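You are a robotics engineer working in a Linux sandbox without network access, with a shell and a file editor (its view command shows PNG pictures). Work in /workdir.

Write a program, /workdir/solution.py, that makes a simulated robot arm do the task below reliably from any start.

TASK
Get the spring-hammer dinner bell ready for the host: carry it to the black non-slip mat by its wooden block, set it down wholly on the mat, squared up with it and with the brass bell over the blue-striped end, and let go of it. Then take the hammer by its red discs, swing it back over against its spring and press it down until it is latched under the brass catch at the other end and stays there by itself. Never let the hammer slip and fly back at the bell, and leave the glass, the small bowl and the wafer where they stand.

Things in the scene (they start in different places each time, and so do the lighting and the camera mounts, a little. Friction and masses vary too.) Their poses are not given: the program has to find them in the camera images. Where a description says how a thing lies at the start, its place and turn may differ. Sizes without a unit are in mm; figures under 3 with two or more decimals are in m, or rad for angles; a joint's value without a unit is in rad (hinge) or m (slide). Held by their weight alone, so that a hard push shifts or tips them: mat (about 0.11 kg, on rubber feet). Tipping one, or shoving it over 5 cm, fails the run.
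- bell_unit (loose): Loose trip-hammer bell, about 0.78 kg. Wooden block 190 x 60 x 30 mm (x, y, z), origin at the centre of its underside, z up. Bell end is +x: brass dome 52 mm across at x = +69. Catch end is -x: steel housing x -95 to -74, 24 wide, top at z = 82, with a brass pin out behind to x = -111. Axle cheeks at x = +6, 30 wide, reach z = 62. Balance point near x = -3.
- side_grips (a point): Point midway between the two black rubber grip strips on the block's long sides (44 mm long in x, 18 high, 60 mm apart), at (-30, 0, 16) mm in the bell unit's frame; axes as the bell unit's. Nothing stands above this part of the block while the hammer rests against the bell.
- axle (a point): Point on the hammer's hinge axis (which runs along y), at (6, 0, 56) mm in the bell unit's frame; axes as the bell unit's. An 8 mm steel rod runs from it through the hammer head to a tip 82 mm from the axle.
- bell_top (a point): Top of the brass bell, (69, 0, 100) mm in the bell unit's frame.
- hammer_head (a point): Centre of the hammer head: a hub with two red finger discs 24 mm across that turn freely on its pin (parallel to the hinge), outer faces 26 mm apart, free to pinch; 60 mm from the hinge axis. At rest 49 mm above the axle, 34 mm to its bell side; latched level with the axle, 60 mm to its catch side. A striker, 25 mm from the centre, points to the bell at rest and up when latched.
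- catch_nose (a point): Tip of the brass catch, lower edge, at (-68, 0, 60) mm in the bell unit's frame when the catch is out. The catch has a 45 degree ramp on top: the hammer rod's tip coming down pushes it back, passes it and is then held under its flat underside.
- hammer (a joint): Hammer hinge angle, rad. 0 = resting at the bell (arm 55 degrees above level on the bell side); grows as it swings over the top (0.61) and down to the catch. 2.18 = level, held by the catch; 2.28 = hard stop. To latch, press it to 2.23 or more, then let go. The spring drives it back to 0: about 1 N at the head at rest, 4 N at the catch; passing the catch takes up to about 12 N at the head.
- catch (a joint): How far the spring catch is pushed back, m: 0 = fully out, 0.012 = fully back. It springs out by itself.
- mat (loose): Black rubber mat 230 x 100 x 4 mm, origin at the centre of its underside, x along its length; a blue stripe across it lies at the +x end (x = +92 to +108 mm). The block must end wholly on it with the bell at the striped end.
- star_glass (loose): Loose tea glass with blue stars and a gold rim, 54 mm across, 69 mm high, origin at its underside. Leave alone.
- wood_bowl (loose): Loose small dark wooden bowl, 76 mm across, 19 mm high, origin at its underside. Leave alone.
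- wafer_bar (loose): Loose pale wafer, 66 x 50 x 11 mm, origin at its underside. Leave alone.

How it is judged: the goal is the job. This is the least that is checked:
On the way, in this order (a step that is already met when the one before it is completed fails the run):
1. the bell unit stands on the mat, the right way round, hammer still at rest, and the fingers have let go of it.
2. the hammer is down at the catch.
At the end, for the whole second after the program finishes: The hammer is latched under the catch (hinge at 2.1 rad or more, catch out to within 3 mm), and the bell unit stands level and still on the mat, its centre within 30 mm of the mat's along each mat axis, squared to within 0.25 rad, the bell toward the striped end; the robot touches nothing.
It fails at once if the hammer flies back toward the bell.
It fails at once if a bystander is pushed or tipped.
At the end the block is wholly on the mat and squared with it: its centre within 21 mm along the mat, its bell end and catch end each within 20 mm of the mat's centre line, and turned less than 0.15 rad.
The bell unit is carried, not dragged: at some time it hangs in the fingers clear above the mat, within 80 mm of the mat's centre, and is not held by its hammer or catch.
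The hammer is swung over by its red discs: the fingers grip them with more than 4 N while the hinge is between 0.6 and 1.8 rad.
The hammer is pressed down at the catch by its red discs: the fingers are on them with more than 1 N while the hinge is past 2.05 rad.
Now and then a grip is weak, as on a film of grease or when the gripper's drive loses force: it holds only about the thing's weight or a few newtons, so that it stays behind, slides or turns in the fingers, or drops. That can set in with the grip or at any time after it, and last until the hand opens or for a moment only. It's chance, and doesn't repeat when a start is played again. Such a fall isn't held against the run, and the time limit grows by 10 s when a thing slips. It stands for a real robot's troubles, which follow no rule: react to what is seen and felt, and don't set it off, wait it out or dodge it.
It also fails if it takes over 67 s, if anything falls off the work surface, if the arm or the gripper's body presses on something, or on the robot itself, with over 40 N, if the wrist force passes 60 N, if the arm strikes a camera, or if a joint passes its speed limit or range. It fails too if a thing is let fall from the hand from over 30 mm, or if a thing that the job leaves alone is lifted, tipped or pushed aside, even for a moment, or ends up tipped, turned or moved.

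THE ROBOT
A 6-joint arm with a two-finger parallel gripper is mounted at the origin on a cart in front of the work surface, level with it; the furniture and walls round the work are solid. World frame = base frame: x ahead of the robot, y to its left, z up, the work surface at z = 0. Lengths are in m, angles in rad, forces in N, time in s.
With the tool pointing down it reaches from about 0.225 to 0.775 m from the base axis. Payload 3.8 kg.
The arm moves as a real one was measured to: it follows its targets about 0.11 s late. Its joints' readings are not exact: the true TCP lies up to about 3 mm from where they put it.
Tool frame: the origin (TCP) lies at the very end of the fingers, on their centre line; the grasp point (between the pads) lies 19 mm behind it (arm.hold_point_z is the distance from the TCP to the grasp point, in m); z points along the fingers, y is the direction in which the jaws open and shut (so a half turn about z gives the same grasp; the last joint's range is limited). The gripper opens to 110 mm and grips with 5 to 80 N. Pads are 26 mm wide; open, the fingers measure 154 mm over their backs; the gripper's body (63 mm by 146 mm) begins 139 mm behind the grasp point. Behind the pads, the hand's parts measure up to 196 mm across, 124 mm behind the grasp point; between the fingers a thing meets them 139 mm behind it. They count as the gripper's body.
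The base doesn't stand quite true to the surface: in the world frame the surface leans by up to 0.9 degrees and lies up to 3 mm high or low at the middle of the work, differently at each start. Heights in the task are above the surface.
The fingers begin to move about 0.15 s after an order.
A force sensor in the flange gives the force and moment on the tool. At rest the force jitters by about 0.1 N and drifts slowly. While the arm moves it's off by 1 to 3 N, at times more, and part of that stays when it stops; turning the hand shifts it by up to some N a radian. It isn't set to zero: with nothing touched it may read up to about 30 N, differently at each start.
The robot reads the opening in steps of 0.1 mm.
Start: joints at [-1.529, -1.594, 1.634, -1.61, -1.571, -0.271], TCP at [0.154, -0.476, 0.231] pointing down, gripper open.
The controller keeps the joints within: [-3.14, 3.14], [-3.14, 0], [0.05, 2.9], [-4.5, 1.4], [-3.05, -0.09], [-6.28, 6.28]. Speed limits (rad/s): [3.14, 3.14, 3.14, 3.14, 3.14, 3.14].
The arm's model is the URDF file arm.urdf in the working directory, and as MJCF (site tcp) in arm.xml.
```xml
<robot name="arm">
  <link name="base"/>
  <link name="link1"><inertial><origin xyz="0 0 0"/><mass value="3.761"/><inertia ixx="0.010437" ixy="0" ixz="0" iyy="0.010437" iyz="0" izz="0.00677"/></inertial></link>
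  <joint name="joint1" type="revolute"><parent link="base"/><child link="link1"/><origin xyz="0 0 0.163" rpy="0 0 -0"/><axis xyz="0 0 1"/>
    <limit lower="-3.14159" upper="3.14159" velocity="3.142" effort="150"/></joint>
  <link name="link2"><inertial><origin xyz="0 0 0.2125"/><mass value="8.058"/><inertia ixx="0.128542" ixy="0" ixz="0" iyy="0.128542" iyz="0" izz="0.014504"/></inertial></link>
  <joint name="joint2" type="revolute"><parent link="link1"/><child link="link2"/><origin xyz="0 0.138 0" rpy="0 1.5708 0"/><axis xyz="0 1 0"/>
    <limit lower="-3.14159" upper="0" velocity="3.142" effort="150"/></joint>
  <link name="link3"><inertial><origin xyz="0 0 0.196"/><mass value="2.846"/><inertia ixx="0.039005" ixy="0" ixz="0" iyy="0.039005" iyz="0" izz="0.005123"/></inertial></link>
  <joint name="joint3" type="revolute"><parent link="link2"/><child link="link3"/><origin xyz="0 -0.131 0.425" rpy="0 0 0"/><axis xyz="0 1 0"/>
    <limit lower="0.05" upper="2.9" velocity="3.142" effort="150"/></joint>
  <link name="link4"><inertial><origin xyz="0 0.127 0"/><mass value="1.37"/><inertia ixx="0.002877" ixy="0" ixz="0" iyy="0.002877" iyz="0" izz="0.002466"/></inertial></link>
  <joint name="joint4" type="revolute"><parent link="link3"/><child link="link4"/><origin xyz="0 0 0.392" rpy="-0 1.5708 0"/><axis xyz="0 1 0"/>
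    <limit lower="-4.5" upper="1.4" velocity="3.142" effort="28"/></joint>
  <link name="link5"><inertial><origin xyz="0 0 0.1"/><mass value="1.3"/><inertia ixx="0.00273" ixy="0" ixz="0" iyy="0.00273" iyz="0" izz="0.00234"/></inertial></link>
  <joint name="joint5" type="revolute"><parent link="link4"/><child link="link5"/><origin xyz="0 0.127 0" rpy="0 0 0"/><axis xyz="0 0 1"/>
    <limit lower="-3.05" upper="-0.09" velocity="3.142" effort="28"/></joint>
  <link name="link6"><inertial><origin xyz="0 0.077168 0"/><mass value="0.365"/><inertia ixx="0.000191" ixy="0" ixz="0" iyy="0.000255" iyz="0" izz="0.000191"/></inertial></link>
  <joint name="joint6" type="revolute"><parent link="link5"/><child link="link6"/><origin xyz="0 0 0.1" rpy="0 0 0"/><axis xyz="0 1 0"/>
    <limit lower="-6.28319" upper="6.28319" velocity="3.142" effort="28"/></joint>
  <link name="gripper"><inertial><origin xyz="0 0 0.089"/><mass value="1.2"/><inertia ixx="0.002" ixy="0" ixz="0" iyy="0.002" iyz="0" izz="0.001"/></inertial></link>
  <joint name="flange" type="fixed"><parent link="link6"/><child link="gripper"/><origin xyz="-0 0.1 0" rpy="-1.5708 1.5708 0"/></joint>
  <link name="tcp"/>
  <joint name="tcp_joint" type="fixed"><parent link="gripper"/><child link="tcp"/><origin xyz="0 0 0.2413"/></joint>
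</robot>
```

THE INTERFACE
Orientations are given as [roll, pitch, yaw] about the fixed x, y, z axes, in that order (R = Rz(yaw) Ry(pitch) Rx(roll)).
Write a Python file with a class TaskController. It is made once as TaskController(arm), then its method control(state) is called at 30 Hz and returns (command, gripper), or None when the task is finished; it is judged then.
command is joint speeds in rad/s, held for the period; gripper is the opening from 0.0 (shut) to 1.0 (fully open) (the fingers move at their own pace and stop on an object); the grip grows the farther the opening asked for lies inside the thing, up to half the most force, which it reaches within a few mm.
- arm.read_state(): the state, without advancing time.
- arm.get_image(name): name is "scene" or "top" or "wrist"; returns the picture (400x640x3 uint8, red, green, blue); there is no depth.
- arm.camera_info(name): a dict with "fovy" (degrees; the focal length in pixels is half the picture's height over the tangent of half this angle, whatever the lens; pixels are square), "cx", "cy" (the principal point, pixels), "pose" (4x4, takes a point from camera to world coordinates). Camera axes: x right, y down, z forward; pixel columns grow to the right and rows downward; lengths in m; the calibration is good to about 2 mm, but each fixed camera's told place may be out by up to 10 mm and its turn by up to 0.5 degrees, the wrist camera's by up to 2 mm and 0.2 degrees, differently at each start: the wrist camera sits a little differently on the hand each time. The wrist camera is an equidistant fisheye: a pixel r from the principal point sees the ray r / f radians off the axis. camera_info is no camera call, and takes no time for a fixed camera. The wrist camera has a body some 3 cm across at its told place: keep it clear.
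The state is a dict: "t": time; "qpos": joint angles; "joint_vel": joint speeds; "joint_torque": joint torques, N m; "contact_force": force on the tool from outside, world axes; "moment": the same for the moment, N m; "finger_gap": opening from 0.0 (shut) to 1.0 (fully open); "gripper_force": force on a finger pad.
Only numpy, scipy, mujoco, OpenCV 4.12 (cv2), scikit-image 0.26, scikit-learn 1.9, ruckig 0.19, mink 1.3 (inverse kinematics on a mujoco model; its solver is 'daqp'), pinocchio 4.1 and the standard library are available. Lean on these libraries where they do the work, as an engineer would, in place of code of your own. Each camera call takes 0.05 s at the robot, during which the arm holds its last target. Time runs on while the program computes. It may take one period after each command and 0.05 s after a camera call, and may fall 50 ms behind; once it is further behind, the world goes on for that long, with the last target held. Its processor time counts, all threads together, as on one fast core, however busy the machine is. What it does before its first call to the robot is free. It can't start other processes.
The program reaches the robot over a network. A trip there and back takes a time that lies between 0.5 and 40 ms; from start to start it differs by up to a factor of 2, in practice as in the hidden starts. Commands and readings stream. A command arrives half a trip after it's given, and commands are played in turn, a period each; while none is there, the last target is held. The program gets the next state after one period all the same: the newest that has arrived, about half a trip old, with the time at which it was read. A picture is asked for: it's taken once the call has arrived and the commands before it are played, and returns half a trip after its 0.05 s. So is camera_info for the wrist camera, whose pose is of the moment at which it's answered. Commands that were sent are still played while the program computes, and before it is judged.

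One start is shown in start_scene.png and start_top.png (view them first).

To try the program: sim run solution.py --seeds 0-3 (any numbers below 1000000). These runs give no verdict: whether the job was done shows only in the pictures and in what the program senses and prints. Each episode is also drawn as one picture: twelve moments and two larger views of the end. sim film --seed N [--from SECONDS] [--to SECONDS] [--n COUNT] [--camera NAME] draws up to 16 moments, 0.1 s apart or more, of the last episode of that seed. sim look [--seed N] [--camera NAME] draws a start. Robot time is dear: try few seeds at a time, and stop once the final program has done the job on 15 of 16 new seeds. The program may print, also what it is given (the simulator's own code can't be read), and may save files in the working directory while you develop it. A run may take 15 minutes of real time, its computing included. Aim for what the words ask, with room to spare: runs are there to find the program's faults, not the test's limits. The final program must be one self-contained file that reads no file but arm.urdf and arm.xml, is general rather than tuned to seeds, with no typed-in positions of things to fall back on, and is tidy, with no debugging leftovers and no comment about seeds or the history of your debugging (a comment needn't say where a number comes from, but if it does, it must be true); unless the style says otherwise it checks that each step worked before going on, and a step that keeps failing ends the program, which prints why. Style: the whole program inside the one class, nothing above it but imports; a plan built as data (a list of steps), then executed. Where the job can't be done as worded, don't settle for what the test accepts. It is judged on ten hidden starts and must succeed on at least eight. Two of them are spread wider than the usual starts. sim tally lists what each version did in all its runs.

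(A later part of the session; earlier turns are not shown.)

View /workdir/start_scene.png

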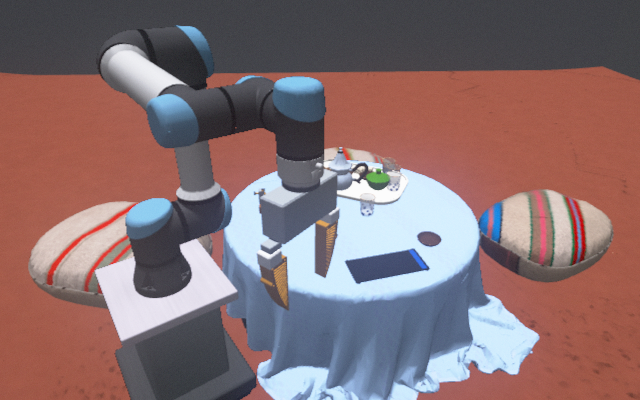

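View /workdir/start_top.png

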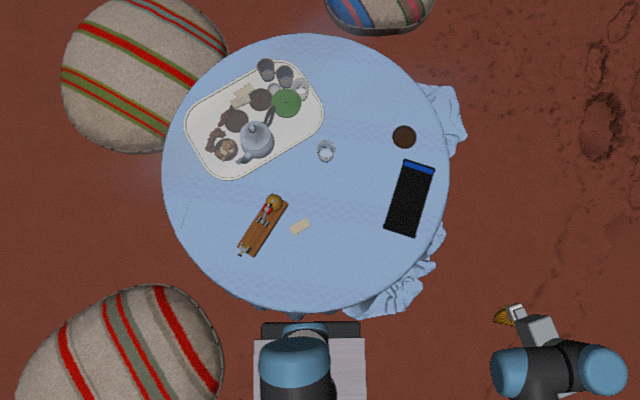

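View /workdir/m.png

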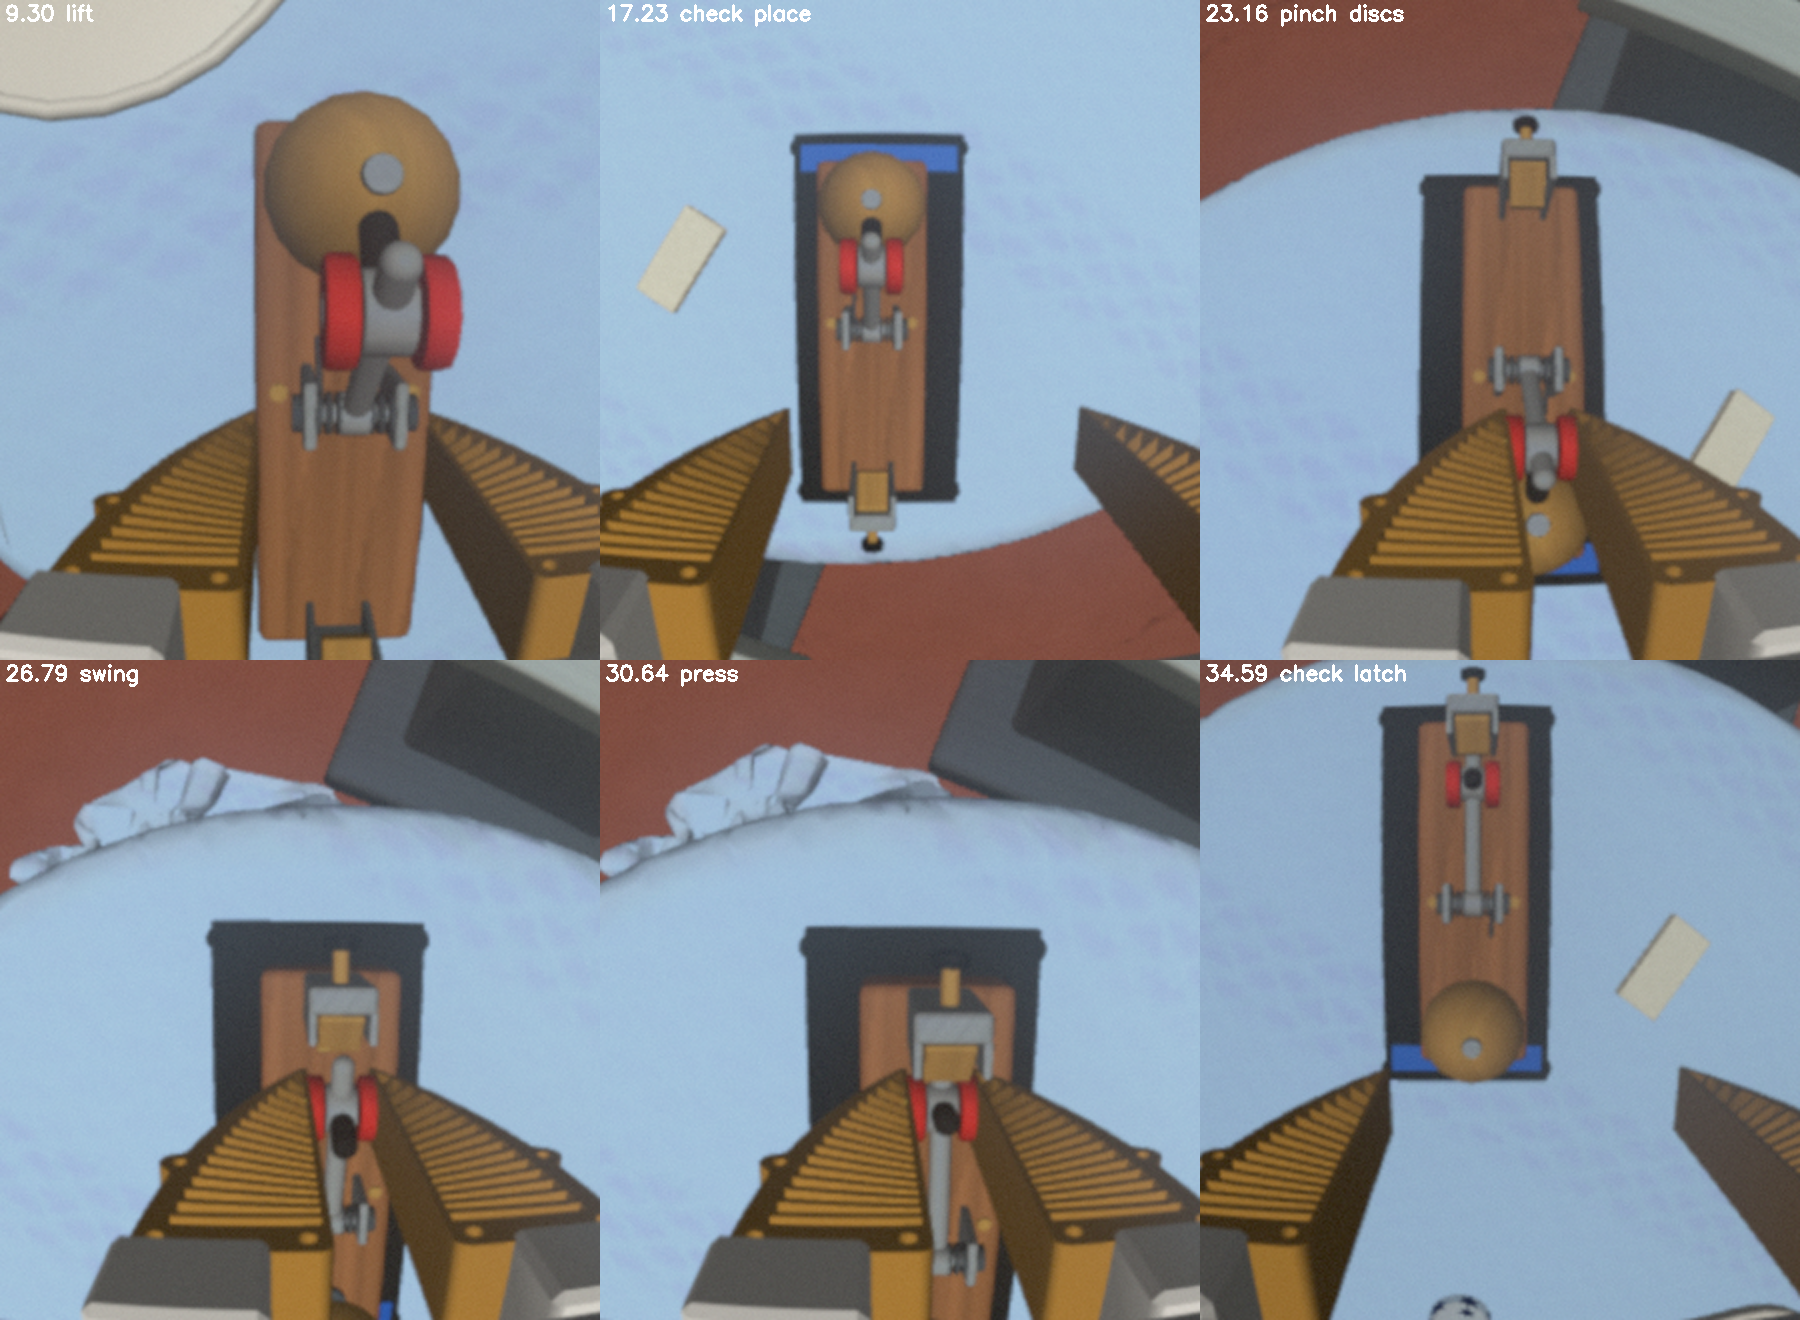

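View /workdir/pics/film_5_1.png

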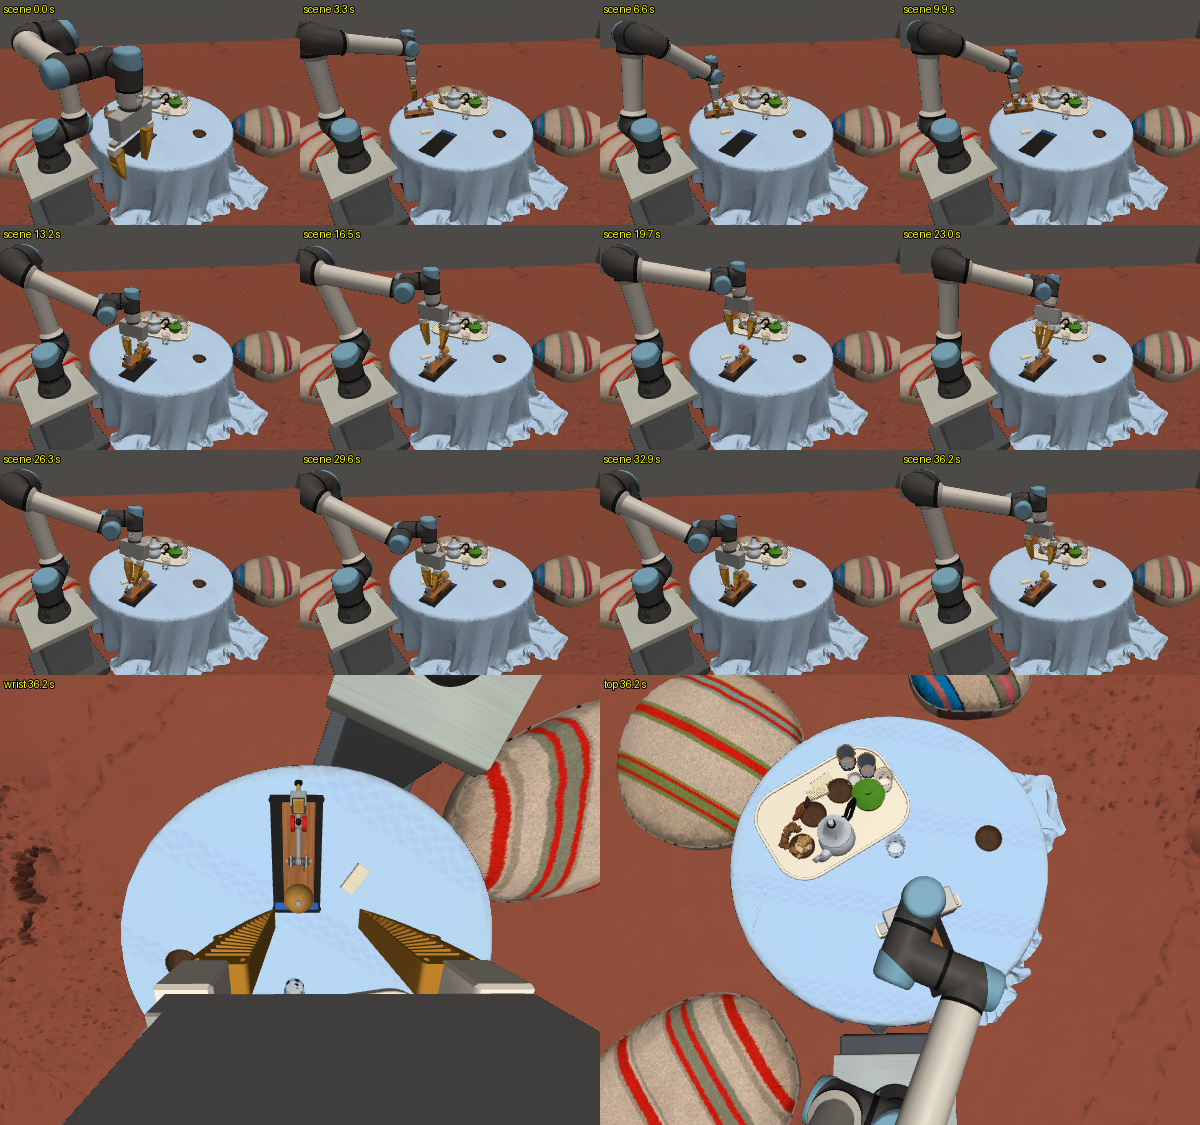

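```bash
cd /workdir; cat > ed3.py <<'E'
exec(open('edlib.py').read())
sect('    # Carrying: the','    MAP_CELL','''    # Carrying: the pads take the block at its balance point, partly on the rubber strips.
    BLOCK_GRIP = np.array([-0.007, 0.0, 0.005])
    BLOCK_GAP = 0.080
    LOW_CARRY = 0.040
    HIGH_CARRY = 0.095
    LOOK_HEIGHT = 0.160

    # Cocking: the head's place in the tool frame, and the hand's lean toward the bell.
    HEAD_IN_HAND = np.array([-0.001, 0.0, -0.011])
    HEAD_GAP = 0.046
    LEAN = 0.35

    # How many pixels the discs may move in the wrist picture before a grip counts as slipping.
    BLOCK_SLIP = 7.0
    HEAD_SLIP = 4.0

    # The level grid on which pictures are searched for things.
''')
sect('        self.unit = None ','        self.program','''        self.unit = None            # pose of the bell unit when it last stood still
        self.mat = None
        self.tall_things = None     # (x, y) points that a low carry must keep away from
        self.low_things = None      # (x, y) points that the unit should not be put down on
        self.touch_height = None    # height of the TCP when something was last felt under it
        self.unit_in_hand = None
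        self.held_spot = None       # pixel at which the discs are seen while a grip holds
        self.hinge = 0.0            # hammer angle, as last seen or as the hand leads it
        self.lean = self.LEAN
        self.head_in_hand = None
        self.give = np.zeros(2)     # radial and sideways yielding of the hand on the hammer's arc
        self.spring_level = None    # resistance read with only the spring pushing, near the catch
''')
sect('    def _plan','    def _require(','''    def _plan(self):
        """Rows of (name, action, how to get safe after a failure, step to resume at)."""
        return [
            ("survey", self._survey, self._settle, "survey"),
            ("find mat", self._find_mat, self._settle, "find mat"),
            ("find unit", self._find_unit, self._settle, "find unit"),
            ("grip block", self._grip_block, self._leave_block, "find unit"),
            ("lift", self._lift, self._put_down, "find unit"),
            ("carry", self._carry, self._put_down, "find unit"),
            ("set down", self._set_down, self._put_down, "check place"),
            ("let go of block", self._leave_block, self._settle, "let go of block"),
            ("check place", self._check_place, self._settle, "find unit"),
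            ("find hammer", self._find_hammer, self._settle, "check place"),
            ("pinch discs", self._pinch_discs, self._leave_hammer, "find hammer"),
            ("swing", self._swing, self._return_hammer, "find hammer"),
            ("press", self._press, self._return_hammer, "find hammer"),
            ("try catch", self._try_catch, self._return_hammer, "find hammer"),
            ("let go of hammer", self._leave_hammer, self._settle, "let go of hammer"),
            ("check latch", self._check_latch, self._settle, "find hammer"),
        ]

    def _execute(self, plan):
        """Runs the steps in turn. An action may return the name of a step to skip ahead to."""
        names = [row[0] for row in plan]
        failures = dict.fromkeys(names, 0)
        index = 0
        while index < len(plan):
            name, action, recover, resume_at = plan[index]
            try:
                skip_to = yield from action()
                index = names.index(skip_to) if skip_to else index + 1
            except self.StepFailed as reason:
                print(f"{self.state['t']:.1f} s: '{name}' failed: {reason}")
                failures[name] += 1
                try:
                    yield from recover()
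                except self.StepFailed as reason:
                    print(f"Stopped: could not recover from '{name}': {reason}")
                    return
                if failures[name] >= self.MAX_FAILURES:
                    print(f"Stopped: '{name}' keeps failing.")
                    return
                index = names.index(resume_at)
        print(f"{self.state['t']:.1f} s: the bell stands on the mat with its hammer latched.")

''')
sect('    def _survey','    def _require_on_mat','''    def _survey(self):
        yield self.target
        view = self._picture("top")
        self.mat = self._pointed(view, self._spot_mat(view), "stripe", self.STRIPE)
        self.unit = self._pointed(view, self._spot_unit(view), "red", self._head(0.0))
        self.tall_things, self.low_things = self._spot_bystanders(view)

    def _find_mat(self):
        yield from self._travel(self._viewpoint(self.mat, 0.0, self.LOOK_HEIGHT + 0.02))
        view = self._picture("wrist")
        rough = self._pointed(view, self._spot_mat(view), "stripe", self.STRIPE)
        mat = self._fit(view, rough, self._box(self.MAT), "mat", tilt=0.005)
        top_camera_error = (mat - self.mat)[:2, 3]
        self.tall_things += top_camera_error
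        self.low_things += top_camera_error
        self.unit[:2, 3] += top_camera_error
        self.mat = mat

    def _find_unit(self):
        yield from self._look_at_unit()
        self._require(self.unit[2, 2] > np.cos(0.3), "the bell unit does not stand upright")

    def _look_at_unit(self, turned=False, height=None):
        """Measures the unit's pose from above, and sees whether its hammer is at rest or latched."""
        self.gap = self.FULL_GAP
        for _ in range(3):
            aim = self.unit
            yield from self._travel(self._viewpoint(aim, -0.01 if turned else 0.055, self.LOOK_HEIGHT, turned))
            view = self._picture("wrist")
            rough = max(self._both_ways(self._spot_unit(view)), key=lambda pose: pose[:3, 0] @ aim[:3, 0])
            self.unit = self._at_height(rough, aim[2, 3])
            if np.linalg.norm((rough - aim)[:2, 3]) < 0.03:
                break
        self.hinge = max((0.0, self.LATCHED), key=lambda hinge: self._count(view, "red", rough, self._head(hinge)))
        head = self._head(self.hinge)
        spot = self._red_spot(view["image"], self._project(view, self._apply(rough, head[None]))[0], 45)
        self._require(spot is not None, "the red discs are not seen")
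        self.unit = self._fit(view, rough, self._box(self.BLOCK, bevel=0.003), "wood", 0.02, height, [(head, spot)])

    # ------------------------------------------------------------------ steps: carrying

    def _grip_block(self):
        grip = self._upright(self.unit) @ self._hand_pose(self.BLOCK_GRIP)
        self.gap = self.BLOCK_GAP
        yield from self._glide(self._at_height(grip, self.LOOK_HEIGHT - 0.015))
        yield from self._glide(self._raised(grip, 0.05), watch=self._bump_watch())
        yield from self._glide(self._raised(grip, 0.008), speed=0.06, watch=self._bump_watch())
        yield from self._settle(0.2)
        touched = yield from self._lower_until(3.0, grip[2, 3] - 0.025, speed=0.014)
        self._require(touched, "the surface is not felt beside the block")
        print('touch', self.touch_height, self.unit[2, 3])
        self.unit[2, 3] = self.touch_height
        grip[2, 3] = self.touch_height + self.BLOCK_GRIP[2]
        yield from self._glide(grip, speed=0.05)
        yield from self._close_on(self.BLOCK[1])
        self.unit_in_hand = np.linalg.inv(grip) @ self.unit
        self._mark_discs(self._apply(self.unit_in_hand, self._head(0.0)))

    def _lift(self):
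        yield from self._glide(self._raised(self._hand(), 0.012), speed=0.04)
        yield from self._settle(0.2)
        self._check_hold(self.BLOCK_SLIP)
        self._require(self._felt()[2] < -3.5, "the unit's weight is not felt")

    def _carry(self):
        start, goal = self._hand(), self._placing_pose()
        crowded = any(self._covers(self.tall_things, hand, 0.02) for hand in self._route(start, goal))
        print('crowded', crowded)
        height = max(goal[2, 3], self.unit[2, 3] + self.BLOCK_GRIP[2])
        height += self.HIGH_CARRY if crowded else self.LOW_CARRY
        watch = self._hold_watch(self.BLOCK_SLIP)
        yield from self._glide(self._at_height(start, height), speed=0.10, watch=watch)
        yield from self._glide(self._at_height(goal, height), speed=0.16, watch=watch)

    def _set_down(self):
        goal = self._placing_pose()
        yield from self._settle(0.2)
        self._check_hold(self.BLOCK_SLIP)
        yield from self._glide(self._raised(goal, 0.011), speed=0.06, watch=self._hold_watch(self.BLOCK_SLIP))
        yield from self._settle(0.2)
        self._check_hold(self.BLOCK_SLIP)
        landed = yield from self._lower_until(6.5, goal[2, 3] - 0.010, speed=0.010)
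        self._require(landed, "the mat is not felt under the block")
        self.unit = self._at_height(self._hand(), self.touch_height) @ self.unit_in_hand
        if abs(self.touch_height - goal[2, 3]) > 0.004:
            self.unit[2, 3] = self.mat[2, 3] + self.MAT[2]
        print('placed', self.unit[:3, 3], self._yaw(self.unit), 'mat', self.mat[:3, 3], self.touch_height-goal[2,3])

    def _put_down(self):
        """Stands a slipping unit on the surface, off the low things if it still hangs level, and lets go."""
        yield from self._settle(0.1)
        if self._opening() > 0.9 * self.BLOCK[1]:
            if self._covers(self.low_things, self._hand(), 0.008) and self._slide() < 4 * self.BLOCK_SLIP:
                yield from self._glide(self._nearest_clear_place(), speed=0.12)
                yield from self._settle(0.2)
            yield from self._lower_until(9.0, self.mat[2, 3] + self.BLOCK_GRIP[2], speed=0.016)
        self.unit = self._at_height(self._hand() @ self.unit_in_hand, self.mat[2, 3] + self.MAT[2])
        yield from self._leave_block()

    def _leave_block(self):
        yield from self._open_to(self.BLOCK_GAP)
        yield from self._glide(self._at_height(self._hand(), self.LOOK_HEIGHT))

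    def _check_place(self):
        yield from self._look_at_unit(height=self.unit[2, 3])
        self._require_on_mat(0.010, 0.06)

    def _placing_pose(self):
        """Upright hand pose that centres the held unit on the mat."""
        return self._upright(self.mat) @ self._hand_pose(self.BLOCK_GRIP + [0, 0, self.MAT[2]])

    def _nearest_clear_place(self):
        """The nearest hand pose on the way of the carry at which the block is over no low thing."""
        hand = self._hand()
        route = self._route(self.unit @ np.linalg.inv(self.unit_in_hand), self._placing_pose())
        clear = [self._at_height(pose, hand[2, 3]) for pose in route if not self._covers(self.low_things, pose, 0.015)]
        return min(clear, key=lambda pose: np.linalg.norm((pose - hand)[:2, 3]), default=hand)

''')
sect('    def _find_hammer','    def _head(','''    def _find_hammer(self):
        """Turns the camera to the catch side, from where a sliding disc shows best.

        The camera's mounting error changes sign with the half turn, so the unit stands midway
        between where it was seen before and where it is seen now.
        """
        before = self.unit
        yield from self._look_at_unit(turned=True, height=before[2, 3])
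        if self.hinge == self.LATCHED:
            return "check latch"
        self._require_on_mat(0.015, 0.09)
        if self.camera_error is None:
            self.camera_error = self._between(self.unit, before, 0.5) @ np.linalg.inv(self.unit)
        self.unit = self.camera_error @ self.unit

    def _pinch_discs(self):
        self.lean = self.LEAN
        self.give = np.zeros(2)
        self.head_in_hand = self.HEAD_IN_HAND.copy()
        self.gap = self.HEAD_GAP
        pinch = self._arc_pose()
        yield from self._glide(pinch @ self._frame([0, 0, -0.05]))
        yield from self._settle(0.1)
        yield from self._glide(pinch, speed=0.06, watch=self._bump_watch())
        yield from self._close_on(self.HEAD_WIDTH)
        for _ in range(12):
            yield self._follow_arc(0.0, slack=0.4)
        self._mark_discs(self.head_in_hand)

    def _swing(self):
        watch = self._hold_watch(self.HEAD_SLIP)
        while self.hinge < 1.88:
            yield self._follow_arc(np.interp(self.hinge, [0.0, 0.1, 1.75, 1.88], [0.15, 0.55, 0.55, 0.15]))
            watch()
        yield from self._settle(0.2)
        self._check_hold(self.HEAD_SLIP)
        self.spring_level = self._resistance()

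    def _press(self):
        """Pushes the rod past the catch until the hard stop is felt."""
        watch = self._hold_watch(self.HEAD_SLIP)
        while self.hinge < 2.22 or self._resistance() < self.spring_level + 11:
            self._require(self.hinge < 2.38, "the hard stop is not felt")
            self._require(self._resistance() < self.spring_level + 22, "the hammer is blocked")
            yield self._follow_arc(0.2 if self.hinge < 2.2 else 0.08)
            watch()
        print('stop', self.hinge, self.spring_level)

    def _try_catch(self):
        """Eases off until the catch takes the spring's push from the fingers."""
        stop = self.hinge
        while self.hinge > stop - 0.09 or self._resistance() > self.spring_level - 2.5:
            self._require(self.hinge > stop - 0.22, "the catch does not hold the hammer")
            yield self._follow_arc(-0.2 if self.hinge > stop - 0.09 else -0.06)
        print('caught', self.hinge)

    def _return_hammer(self):
        """Leads a slipping hammer back until the bell or the catch takes it, and lets go."""
        yield from self._settle(0.1)
        while self._opening() > 0.7 * self.HEAD_WIDTH and self._relocate_head():
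            for _ in range(6):
                near_catch = self.hinge > 2.0
                taken = self._resistance() < (self.spring_level - 3.0 if near_catch else -2.5)
                if self.hinge < -0.06 or (taken and (near_catch or self.hinge < 0.3)):
                    return (yield from self._leave_hammer())
                yield self._follow_arc(-np.interp(self.hinge, [0.1, 0.35, 1.9, 2.1], [0.15, 0.8, 0.8, 0.12]))
        yield from self._leave_hammer()

    def _relocate_head(self):
        """Moves the hinge angle to where the discs have slid to in the hand; False if they are gone."""
        spot = self._red_spot(self.arm.get_image("wrist"), self.held_spot)
        if spot is None:
            return False
        if np.linalg.norm(spot - self.held_spot) > 1.5:
            lens = self._lens("wrist", self.hand_eye)
            hinges = self.hinge + np.linspace(-0.6, 0.05, 66)
            slides = (np.array([self._head(hinge) for hinge in hinges]) - self._head(self.hinge))
            places = self.head_in_hand + slides @ self.unit[:3, :3].T @ self._hand()[:3, :3]
            shifts = self._project(lens, places) - self._project(lens, self.head_in_hand[None])
            best = np.argmin(np.linalg.norm(shifts - (spot - self.held_spot), axis=1))
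            print('relocate', self.hinge, hinges[best], spot - self.held_spot, places[best])
            self.hinge, self.head_in_hand, self.held_spot = hinges[best], places[best], spot
        return True

    def _leave_hammer(self):
        yield from self._open_to(self.HEAD_GAP)
        hand = self._hand()
        yield from self._glide(hand @ self._frame([0, 0, hand[2, 3] - self.LOOK_HEIGHT]))

    def _check_latch(self):
        yield from self._look_at_unit(turned=True, height=self.unit[2, 3])
        self._require(self.hinge == self.LATCHED, "the hammer is not under the catch")
        self._require_on_mat(0.018, 0.12)

    # ------------------------------------------------------------------ the hammer's arc

''')
sect('    def _arc_pose','    def _arc_force','''    def _arc_pose(self):
        """Hand pose that holds the head at the hinge angle."""
        head = self._head(self.hinge, self.give[0]) + [0.0, self.give[1], 0.0]
        return self.unit @ self._hand_pose(head, True, self.lean) @ self._frame(-self.head_in_hand)

''')
sect('    def _follow_arc','    # ---------','''    def _follow_arc(self, speed, slack=3.0):
        """Next joint target on the arc; the hand yields to forces across it above the slack.

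        The lean keeps the fingertips off the bell and lets the spring push the discs along
        the pads rather than off their edge; it is gone before the fingers near the catch.
        """
        across = self._arc_force()[:2]
        excess = across - np.clip(across, -slack, slack)
        self.give = np.clip(self.give + np.clip(0.0008 * excess, -0.01, 0.01) * self.PERIOD, -0.006, 0.006)
        self.hinge += speed * self.PERIOD
        lean = np.interp(self.hinge, [1.05, 1.8], [self.LEAN, 0.0])
        self.lean += np.clip(lean - self.lean, -0.4 * self.PERIOD, 0.4 * self.PERIOD)
        return self._ik(self._arc_pose())

''')
sect('    def _close_on','    def _open_to','''    def _close_on(self, width):
        yield from self._settle(0.3)
        self.force_zero = self.force.copy()
        while self.gap > width - 0.012:
            self.gap -= 0.06 * self.PERIOD
            yield self.target
        yield from self._settle(0.3)
        self._require(abs(self._opening() - width) < 0.006, "the fingers did not close on the thing")
        self._check_grip_force()

''')
sect('    def _check_hold','    def _bump_watch','''    def _slide(self):
        """How many pixels the discs have moved in the hand since the grip."""
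        spot = self._red_spot(self.arm.get_image("wrist"), self.held_spot)
        if spot is not None: self.spots.append((self.state['t'], self.hinge, *(spot - self.held_spot)))
        return np.inf if spot is None else np.linalg.norm(spot - self.held_spot)

    def _check_grip_force(self):
        self._require(self.state["gripper_force"] > 15.0, "the grip is weak")

    def _check_hold(self, limit):
        self._check_grip_force()
        self._require(self._slide() < limit, "it slips in the fingers")

    def _hold_watch(self, limit):
        """A check of the grip for every period: by feel each time, and by sight five times a second."""
        last_look = self.state["t"]

        def watch():
            nonlocal last_look
            self._check_grip_force()
            if self.state["t"] - last_look > 0.19:
                last_look = self.state["t"]
                self._check_hold(limit)
        return watch

''')
rep('''                self.touch_height = self._fk(self.state["qpos"])[2, 3]
''','''                self.touch_height = self._fk(self.state["qpos"])[2, 3]
                yield self._ik(self._at_height(pose, self.touch_height))
''')
rep('''    def _lower_until(self, rise, floor, speed=0.010):''','''    def _lower_until(self, rise, floor, speed):''')
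sect('    def _viewpoint','    @staticmethod\n    def _box','''    def _viewpoint(self, thing, along, height, turned=False):
        """Hand pose that has the wrist camera straight above a point on the thing's x axis."""
        hand = self._upright(thing) @ self._hand_pose([along, 0, 0], turned)
        return self._at_height(hand @ self._frame(-self.hand_eye[:3, 3]), height)

    def _both_ways(self, pose):
        return [pose, pose @ self._frame([0, 0, 0], (0, 0, np.pi))]

    def _route(self, start, goal):
        return [self._between(start, goal, share) for share in np.linspace(0, 1, 25)]

    def _covers(self, points, hand, margin):
        """Whether the held block is above any of the points with the hand at a pose."""
        unit = hand @ self.unit_in_hand
        local = (points - unit[:2, 3]) @ unit[:2, :2]
        return np.all(np.abs(local) < np.array(self.BLOCK[:2]) / 2 + margin, axis=1).any()

''')
sect('    def _best_rectangle','    def _spot_bystanders','''    def _spot(self, view, name, colour, size):
        """Pose, up to a half turn, of the rectangle best filled by a colour that ends at its rim."""
        layer = self._map(view, view[colour], size[2])
        offsets = self.MAP_CELL * (np.stack(np.meshgrid(np.arange(49), np.arange(49)), axis=-1) - 24)
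        matches = []
        for yaw in np.linspace(0, np.pi, 30, endpoint=False):
            local = offsets @ self._frame([0, 0, 0], (0, 0, yaw))[:2, :2]
            outside = (np.abs(local) - np.array(size[:2]) / 2).max(axis=-1)
            body, rim = outside < 0, (outside > 0.002) & (outside < 0.018)
            kernel = (body / body.sum() - rim / rim.sum()).astype(np.float32)
            _, score, _, cell = cv2.minMaxLoc(cv2.filter2D(layer, -1, kernel, borderType=cv2.BORDER_CONSTANT))
            matches.append((score, cell, yaw))
        score, cell, yaw = max(matches)
        self.scores.append((name, round(score, 2)))
        self._require(score > 0.35, f"the {name} is not seen")
        return self._frame([*(self.MAP_ORIGIN + self.MAP_CELL * np.array(cell)), 0.0], (0, 0, yaw))

    def _spot_mat(self, view):
        return self._spot(view, "mat", "mat", self.MAT)

    def _spot_unit(self, view):
        return self._spot(view, "bell unit", "wood", self.BLOCK)

    def _count(self, view, colour, pose, point):
        """Number of pixels of a colour within 3 cm of a point of a thing."""
        place = self._apply(pose, point[None])
        column, row = self._project(view, place)[0]
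        rows, columns = np.nonzero(view[colour])
        radius = 0.03 * view["focal"] / np.linalg.norm(place - view["pose"][:3, 3])
        return np.sum(np.hypot(columns - column, rows - row) < radius)

    def _pointed(self, view, pose, colour, mark):
        """The pose or its half turn, whichever has the colour at the mark."""
        pose = max(self._both_ways(pose), key=lambda way: self._count(view, colour, way, mark))
        self._require(self._count(view, colour, pose, mark) > 2, f"no {colour} is seen to tell the ends apart")
        return pose

''')
sect('    def _fit_mat','    def _fit(','')
rep('''        rows, columns = np.nonzero(self._is_red(image[top:top + 2 * reach, left:left + 2 * reach]))
''','''        red = self._is_red(image[top:top + 2 * reach, left:left + 2 * reach]).astype(np.uint8)
        rows, columns = np.nonzero(cv2.morphologyEx(red, cv2.MORPH_OPEN, np.ones((3, 3), np.uint8)))
''')
rep('''        self.touch_height = None ''','''        self.spots = []; self.scores = []
        self.camera_error = None    # correction of the unit's pose as seen from the catch side
        self.touch_height = None ''')
rep('''        self._require_on_mat(0.010, 0.06)
''','''        self._require_on_mat(0.010, 0.06)
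        self.camera_error = None
''')
save()
E
python ed3.py
sed -i "s|        if out is None: pickle|        if out is None: S=np.array(self.spots or [[0,0,0,0]]); n=np.hypot(S[:,2],S[:,3]); print('max slide block',n[S[:,1]==0].max(initial=0).round(1),'hammer',n[S[:,1]>0].max(initial=0).round(1),'give',self.give*1e3,[x[1] for x in self.scores])\n&|" mk.sh
for s in $(seq 10 49); do sim look --seed $s --camera top >/dev/null; done; ls pics | tail -3
cat > offtop.py <<'E'
exec(open('off3.py').read())
a,c,log,pics=load('d/r_922059911.pkl'); o=[]
for i in list(range(10,50)):
    a.im=cv2.imread(f'pics/look_{i}.png')[...,::-1].copy(); c.scores=[]
    try: list(c._survey())
    except TC.StepFailed as e: print(i,e); continue
    c.unit_in_hand=np.linalg.inv(c._hand_pose(c.BLOCK_GRIP))
    cr=any(c._covers(c.tall_things,h,.02) for h in c._route(c.unit@c._hand_pose(c.BLOCK_GRIP),c._placing_pose()))
    v=c._picture('top')
    print(i,c.scores,c.unit[:2,3],round(c._yaw(c.unit),2),c.mat[:2,3],round(c._yaw(c.mat),2),cr,c._count(v,'red',c.unit,c._head(0)),c._count(v,'stripe',c.mat,c.STRIPE))
    im=a.im.copy()
    for P,col in ((c.tall_things,(255,0,0)),(c.low_things,(0,200,0))):
        for q in c._project(v,np.c_[P,np.zeros(len(P))]).astype(int): im[q[1],q[0]]=col
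    for T,sz in ((c.unit,c.BLOCK),(c.mat,c.MAT)):
        q=c._project(v,c._apply(T,np.array([[0,0,sz[2]],[sz[0]/2,0,sz[2]]]))).astype(int); cv2.arrowedLine(im,tuple(q[0]),tuple(q[1]),(255,255,0),1)
    o.append(im[90:320,160:470,::-1])
cv2.imwrite('m.png',np.vstack([np.hstack(o[i:i+6]) for i in range(0,36,6)]))
E
python offtop.py
```

View /workdir/m.png

```text
look_7.png
look_8.png
look_9.png
10 [('mat', 0.85), ('bell unit', 0.69)] [0.454 0.242] -0.52 [ 0.406 -0.112] -0.1 False 45 118
11 [('mat', 0.93), ('bell unit', 0.75)] [ 0.436 -0.214] -0.31 [0.37  0.092] -0.42 False 38 114
12 [('mat', 0.88), ('bell unit', 0.74)] [0.448 0.182] -0.31 [ 0.508 -0.286] -0.31 False 39 111
13 [('mat', 0.9), ('bell unit', 0.69)] [0.448 0.098] -0.73 [ 0.454 -0.058] -0.21 False 48 122
14 [('mat', 0.9), ('bell unit', 0.81)] [ 0.418 -0.202] 0.0 [0.418 0.188] -0.21 False 50 100
15 [('mat', 0.9), ('bell unit', 0.66)] [0.478 0.134] 0.0 [ 0.388 -0.1  ] -0.1 False 54 122
16 [('mat', 0.89), ('bell unit', 0.75)] [0.448 0.236] 0.42 [ 0.388 -0.112] -0.1 False 32 118
17 [('mat', 0.91), ('bell unit', 0.76)] [0.184 0.326] -2.62 [0.454 0.188] -0.1 False 79 114
18 [('mat', 0.87), ('bell unit', 0.74)] [0.49  0.092] -0.1 [ 0.388 -0.07 ] 0.0 False 24 100
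19 [('mat', 0.86), ('bell unit', 0.72)] [ 0.568 -0.232] -0.63 [0.394 0.134] -0.21 False 20 110
20 [('mat', 0.85), ('bell unit', 0.71)] [0.484 0.248] 0.63 [ 0.562 -0.274] 0.1 True 28 95
21 [('mat', 0.86), ('bell unit', 0.72)] [ 0.43  -0.202] -0.42 [0.466 0.212] -0.42 False 44 118
22 [('mat', 0.89), ('bell unit', 0.72)] [0.43  0.248] 0.52 [ 0.43  -0.052] 0.1 False 33 116
23 [('mat', 0.9), ('bell unit', 0.72)] [ 0.466 -0.196] -0.63 [0.478 0.182] -0.31 False 24 104
24 [('mat', 0.9), ('bell unit', 0.65)] [ 0.49  -0.142] 0.84 [0.424 0.17 ] 0.21 False 46 120
25 [('mat', 0.87), ('bell unit', 0.67)] [ 0.472 -0.166] 0.0 [0.412 0.146] -0.1 False 49 112
26 [('mat', 0.89), ('bell unit', 0.71)] [ 0.484 -0.232] -0.52 [0.436 0.08 ] 0.1 False 40 120
27 [('mat', 0.89), ('bell unit', 0.72)] [0.502 0.284] 0.1 [ 0.43  -0.094] 0.31 False 41 112
28 [('mat', 0.91), ('bell unit', 0.79)] [ 0.574 -0.208] 0.0 [0.4   0.122] -0.1 False 40 113
29 [('mat', 0.9), ('bell unit', 0.75)] [ 0.436 -0.166] -0.31 [0.4   0.086] -0.21 False 32 103
30 [('mat', 0.85), ('bell unit', 0.72)] [ 0.454 -0.166] -0.52 [0.418 0.122] 0.1 False 33 105
31 [('mat', 0.87), ('bell unit', 0.74)] [0.454 0.134] -0.52 [ 0.556 -0.274] 0.1 False 42 106
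32 [('mat', 0.91), ('bell unit', 0.75)] [0.52  0.158] -0.73 [ 0.394 -0.034] 0.31 False 47 116
33 [('mat', 0.9), ('bell unit', 0.74)] [ 0.496 -0.268] 0.1 [0.442 0.116] -0.21 False 40 105
34 [('mat', 0.88), ('bell unit', 0.67)] [ 0.532 -0.256] 0.0 [0.406 0.134] -0.42 False 46 127
35 [('mat', 0.88), ('bell unit', 0.71)] [ 0.562 -0.274] 0.0 [0.382 0.134] 0.31 False 41 121
36 [('mat', 0.88), ('bell unit', 0.72)] [ 0.424 -0.208] 0.0 [0.406 0.152] -0.1 False 54 122
37 [('mat', 0.89), ('bell unit', 0.74)] [0.406 0.188] -0.63 [ 0.55 -0.28] 0.1 False 46 106
38 [('mat', 0.89), ('bell unit', 0.76)] [ 0.466 -0.214] 0.0 [0.418 0.128] 0.0 False 47 118
39 [('mat', 0.9), ('bell unit', 0.77)] [ 0.454 -0.214] 0.0 [0.442 0.158] -0.21 False 41 119
40 [('mat', 0.88), ('bell unit', 0.66)] [ 0.412 -0.166] -0.42 [0.508 0.206] -0.1 False 48 112
41 [('mat', 0.89), ('bell unit', 0.64)] [ 0.538 -0.274] 0.1 [0.466 0.212] 0.21 False 41 107
42 [('mat', 0.86), ('bell unit', 0.65)] [ 0.4   -0.202] -0.21 [0.46  0.134] 0.1 False 53 102
43 [('mat', 0.9), ('bell unit', 0.72)] [ 0.556 -0.22 ] -0.1 [0.436 0.08 ] 0.31 False 40 112
44 [('mat', 0.89), ('bell unit', 0.74)] [0.52  0.098] -0.21 [ 0.424 -0.13 ] 0.42 False 27 99
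45 [('mat', 0.89), ('bell unit', 0.76)] [ 0.43 -0.19] -0.21 [0.448 0.176] 0.21 False 39 96
46 [('mat', 0.91), ('bell unit', 0.74)] [ 0.472 -0.196] -0.52 [0.388 0.116] 0.1 False 32 122
47 [('mat', 0.92), ('bell unit', 0.8)] [ 0.442 -0.232] 0.52 [0.478 0.2  ] -0.31 False 41 115
48 [('mat', 0.88), ('bell unit', 0.72)] [ 0.556 -0.238] -0.21 [0.424 0.134] 0.21 False 39 111
49 [('mat', 0.87), ('bell unit', 0.7)] [ 0.532 -0.292] 0.1 [0.436 0.092] 0.1 False 43 118
```

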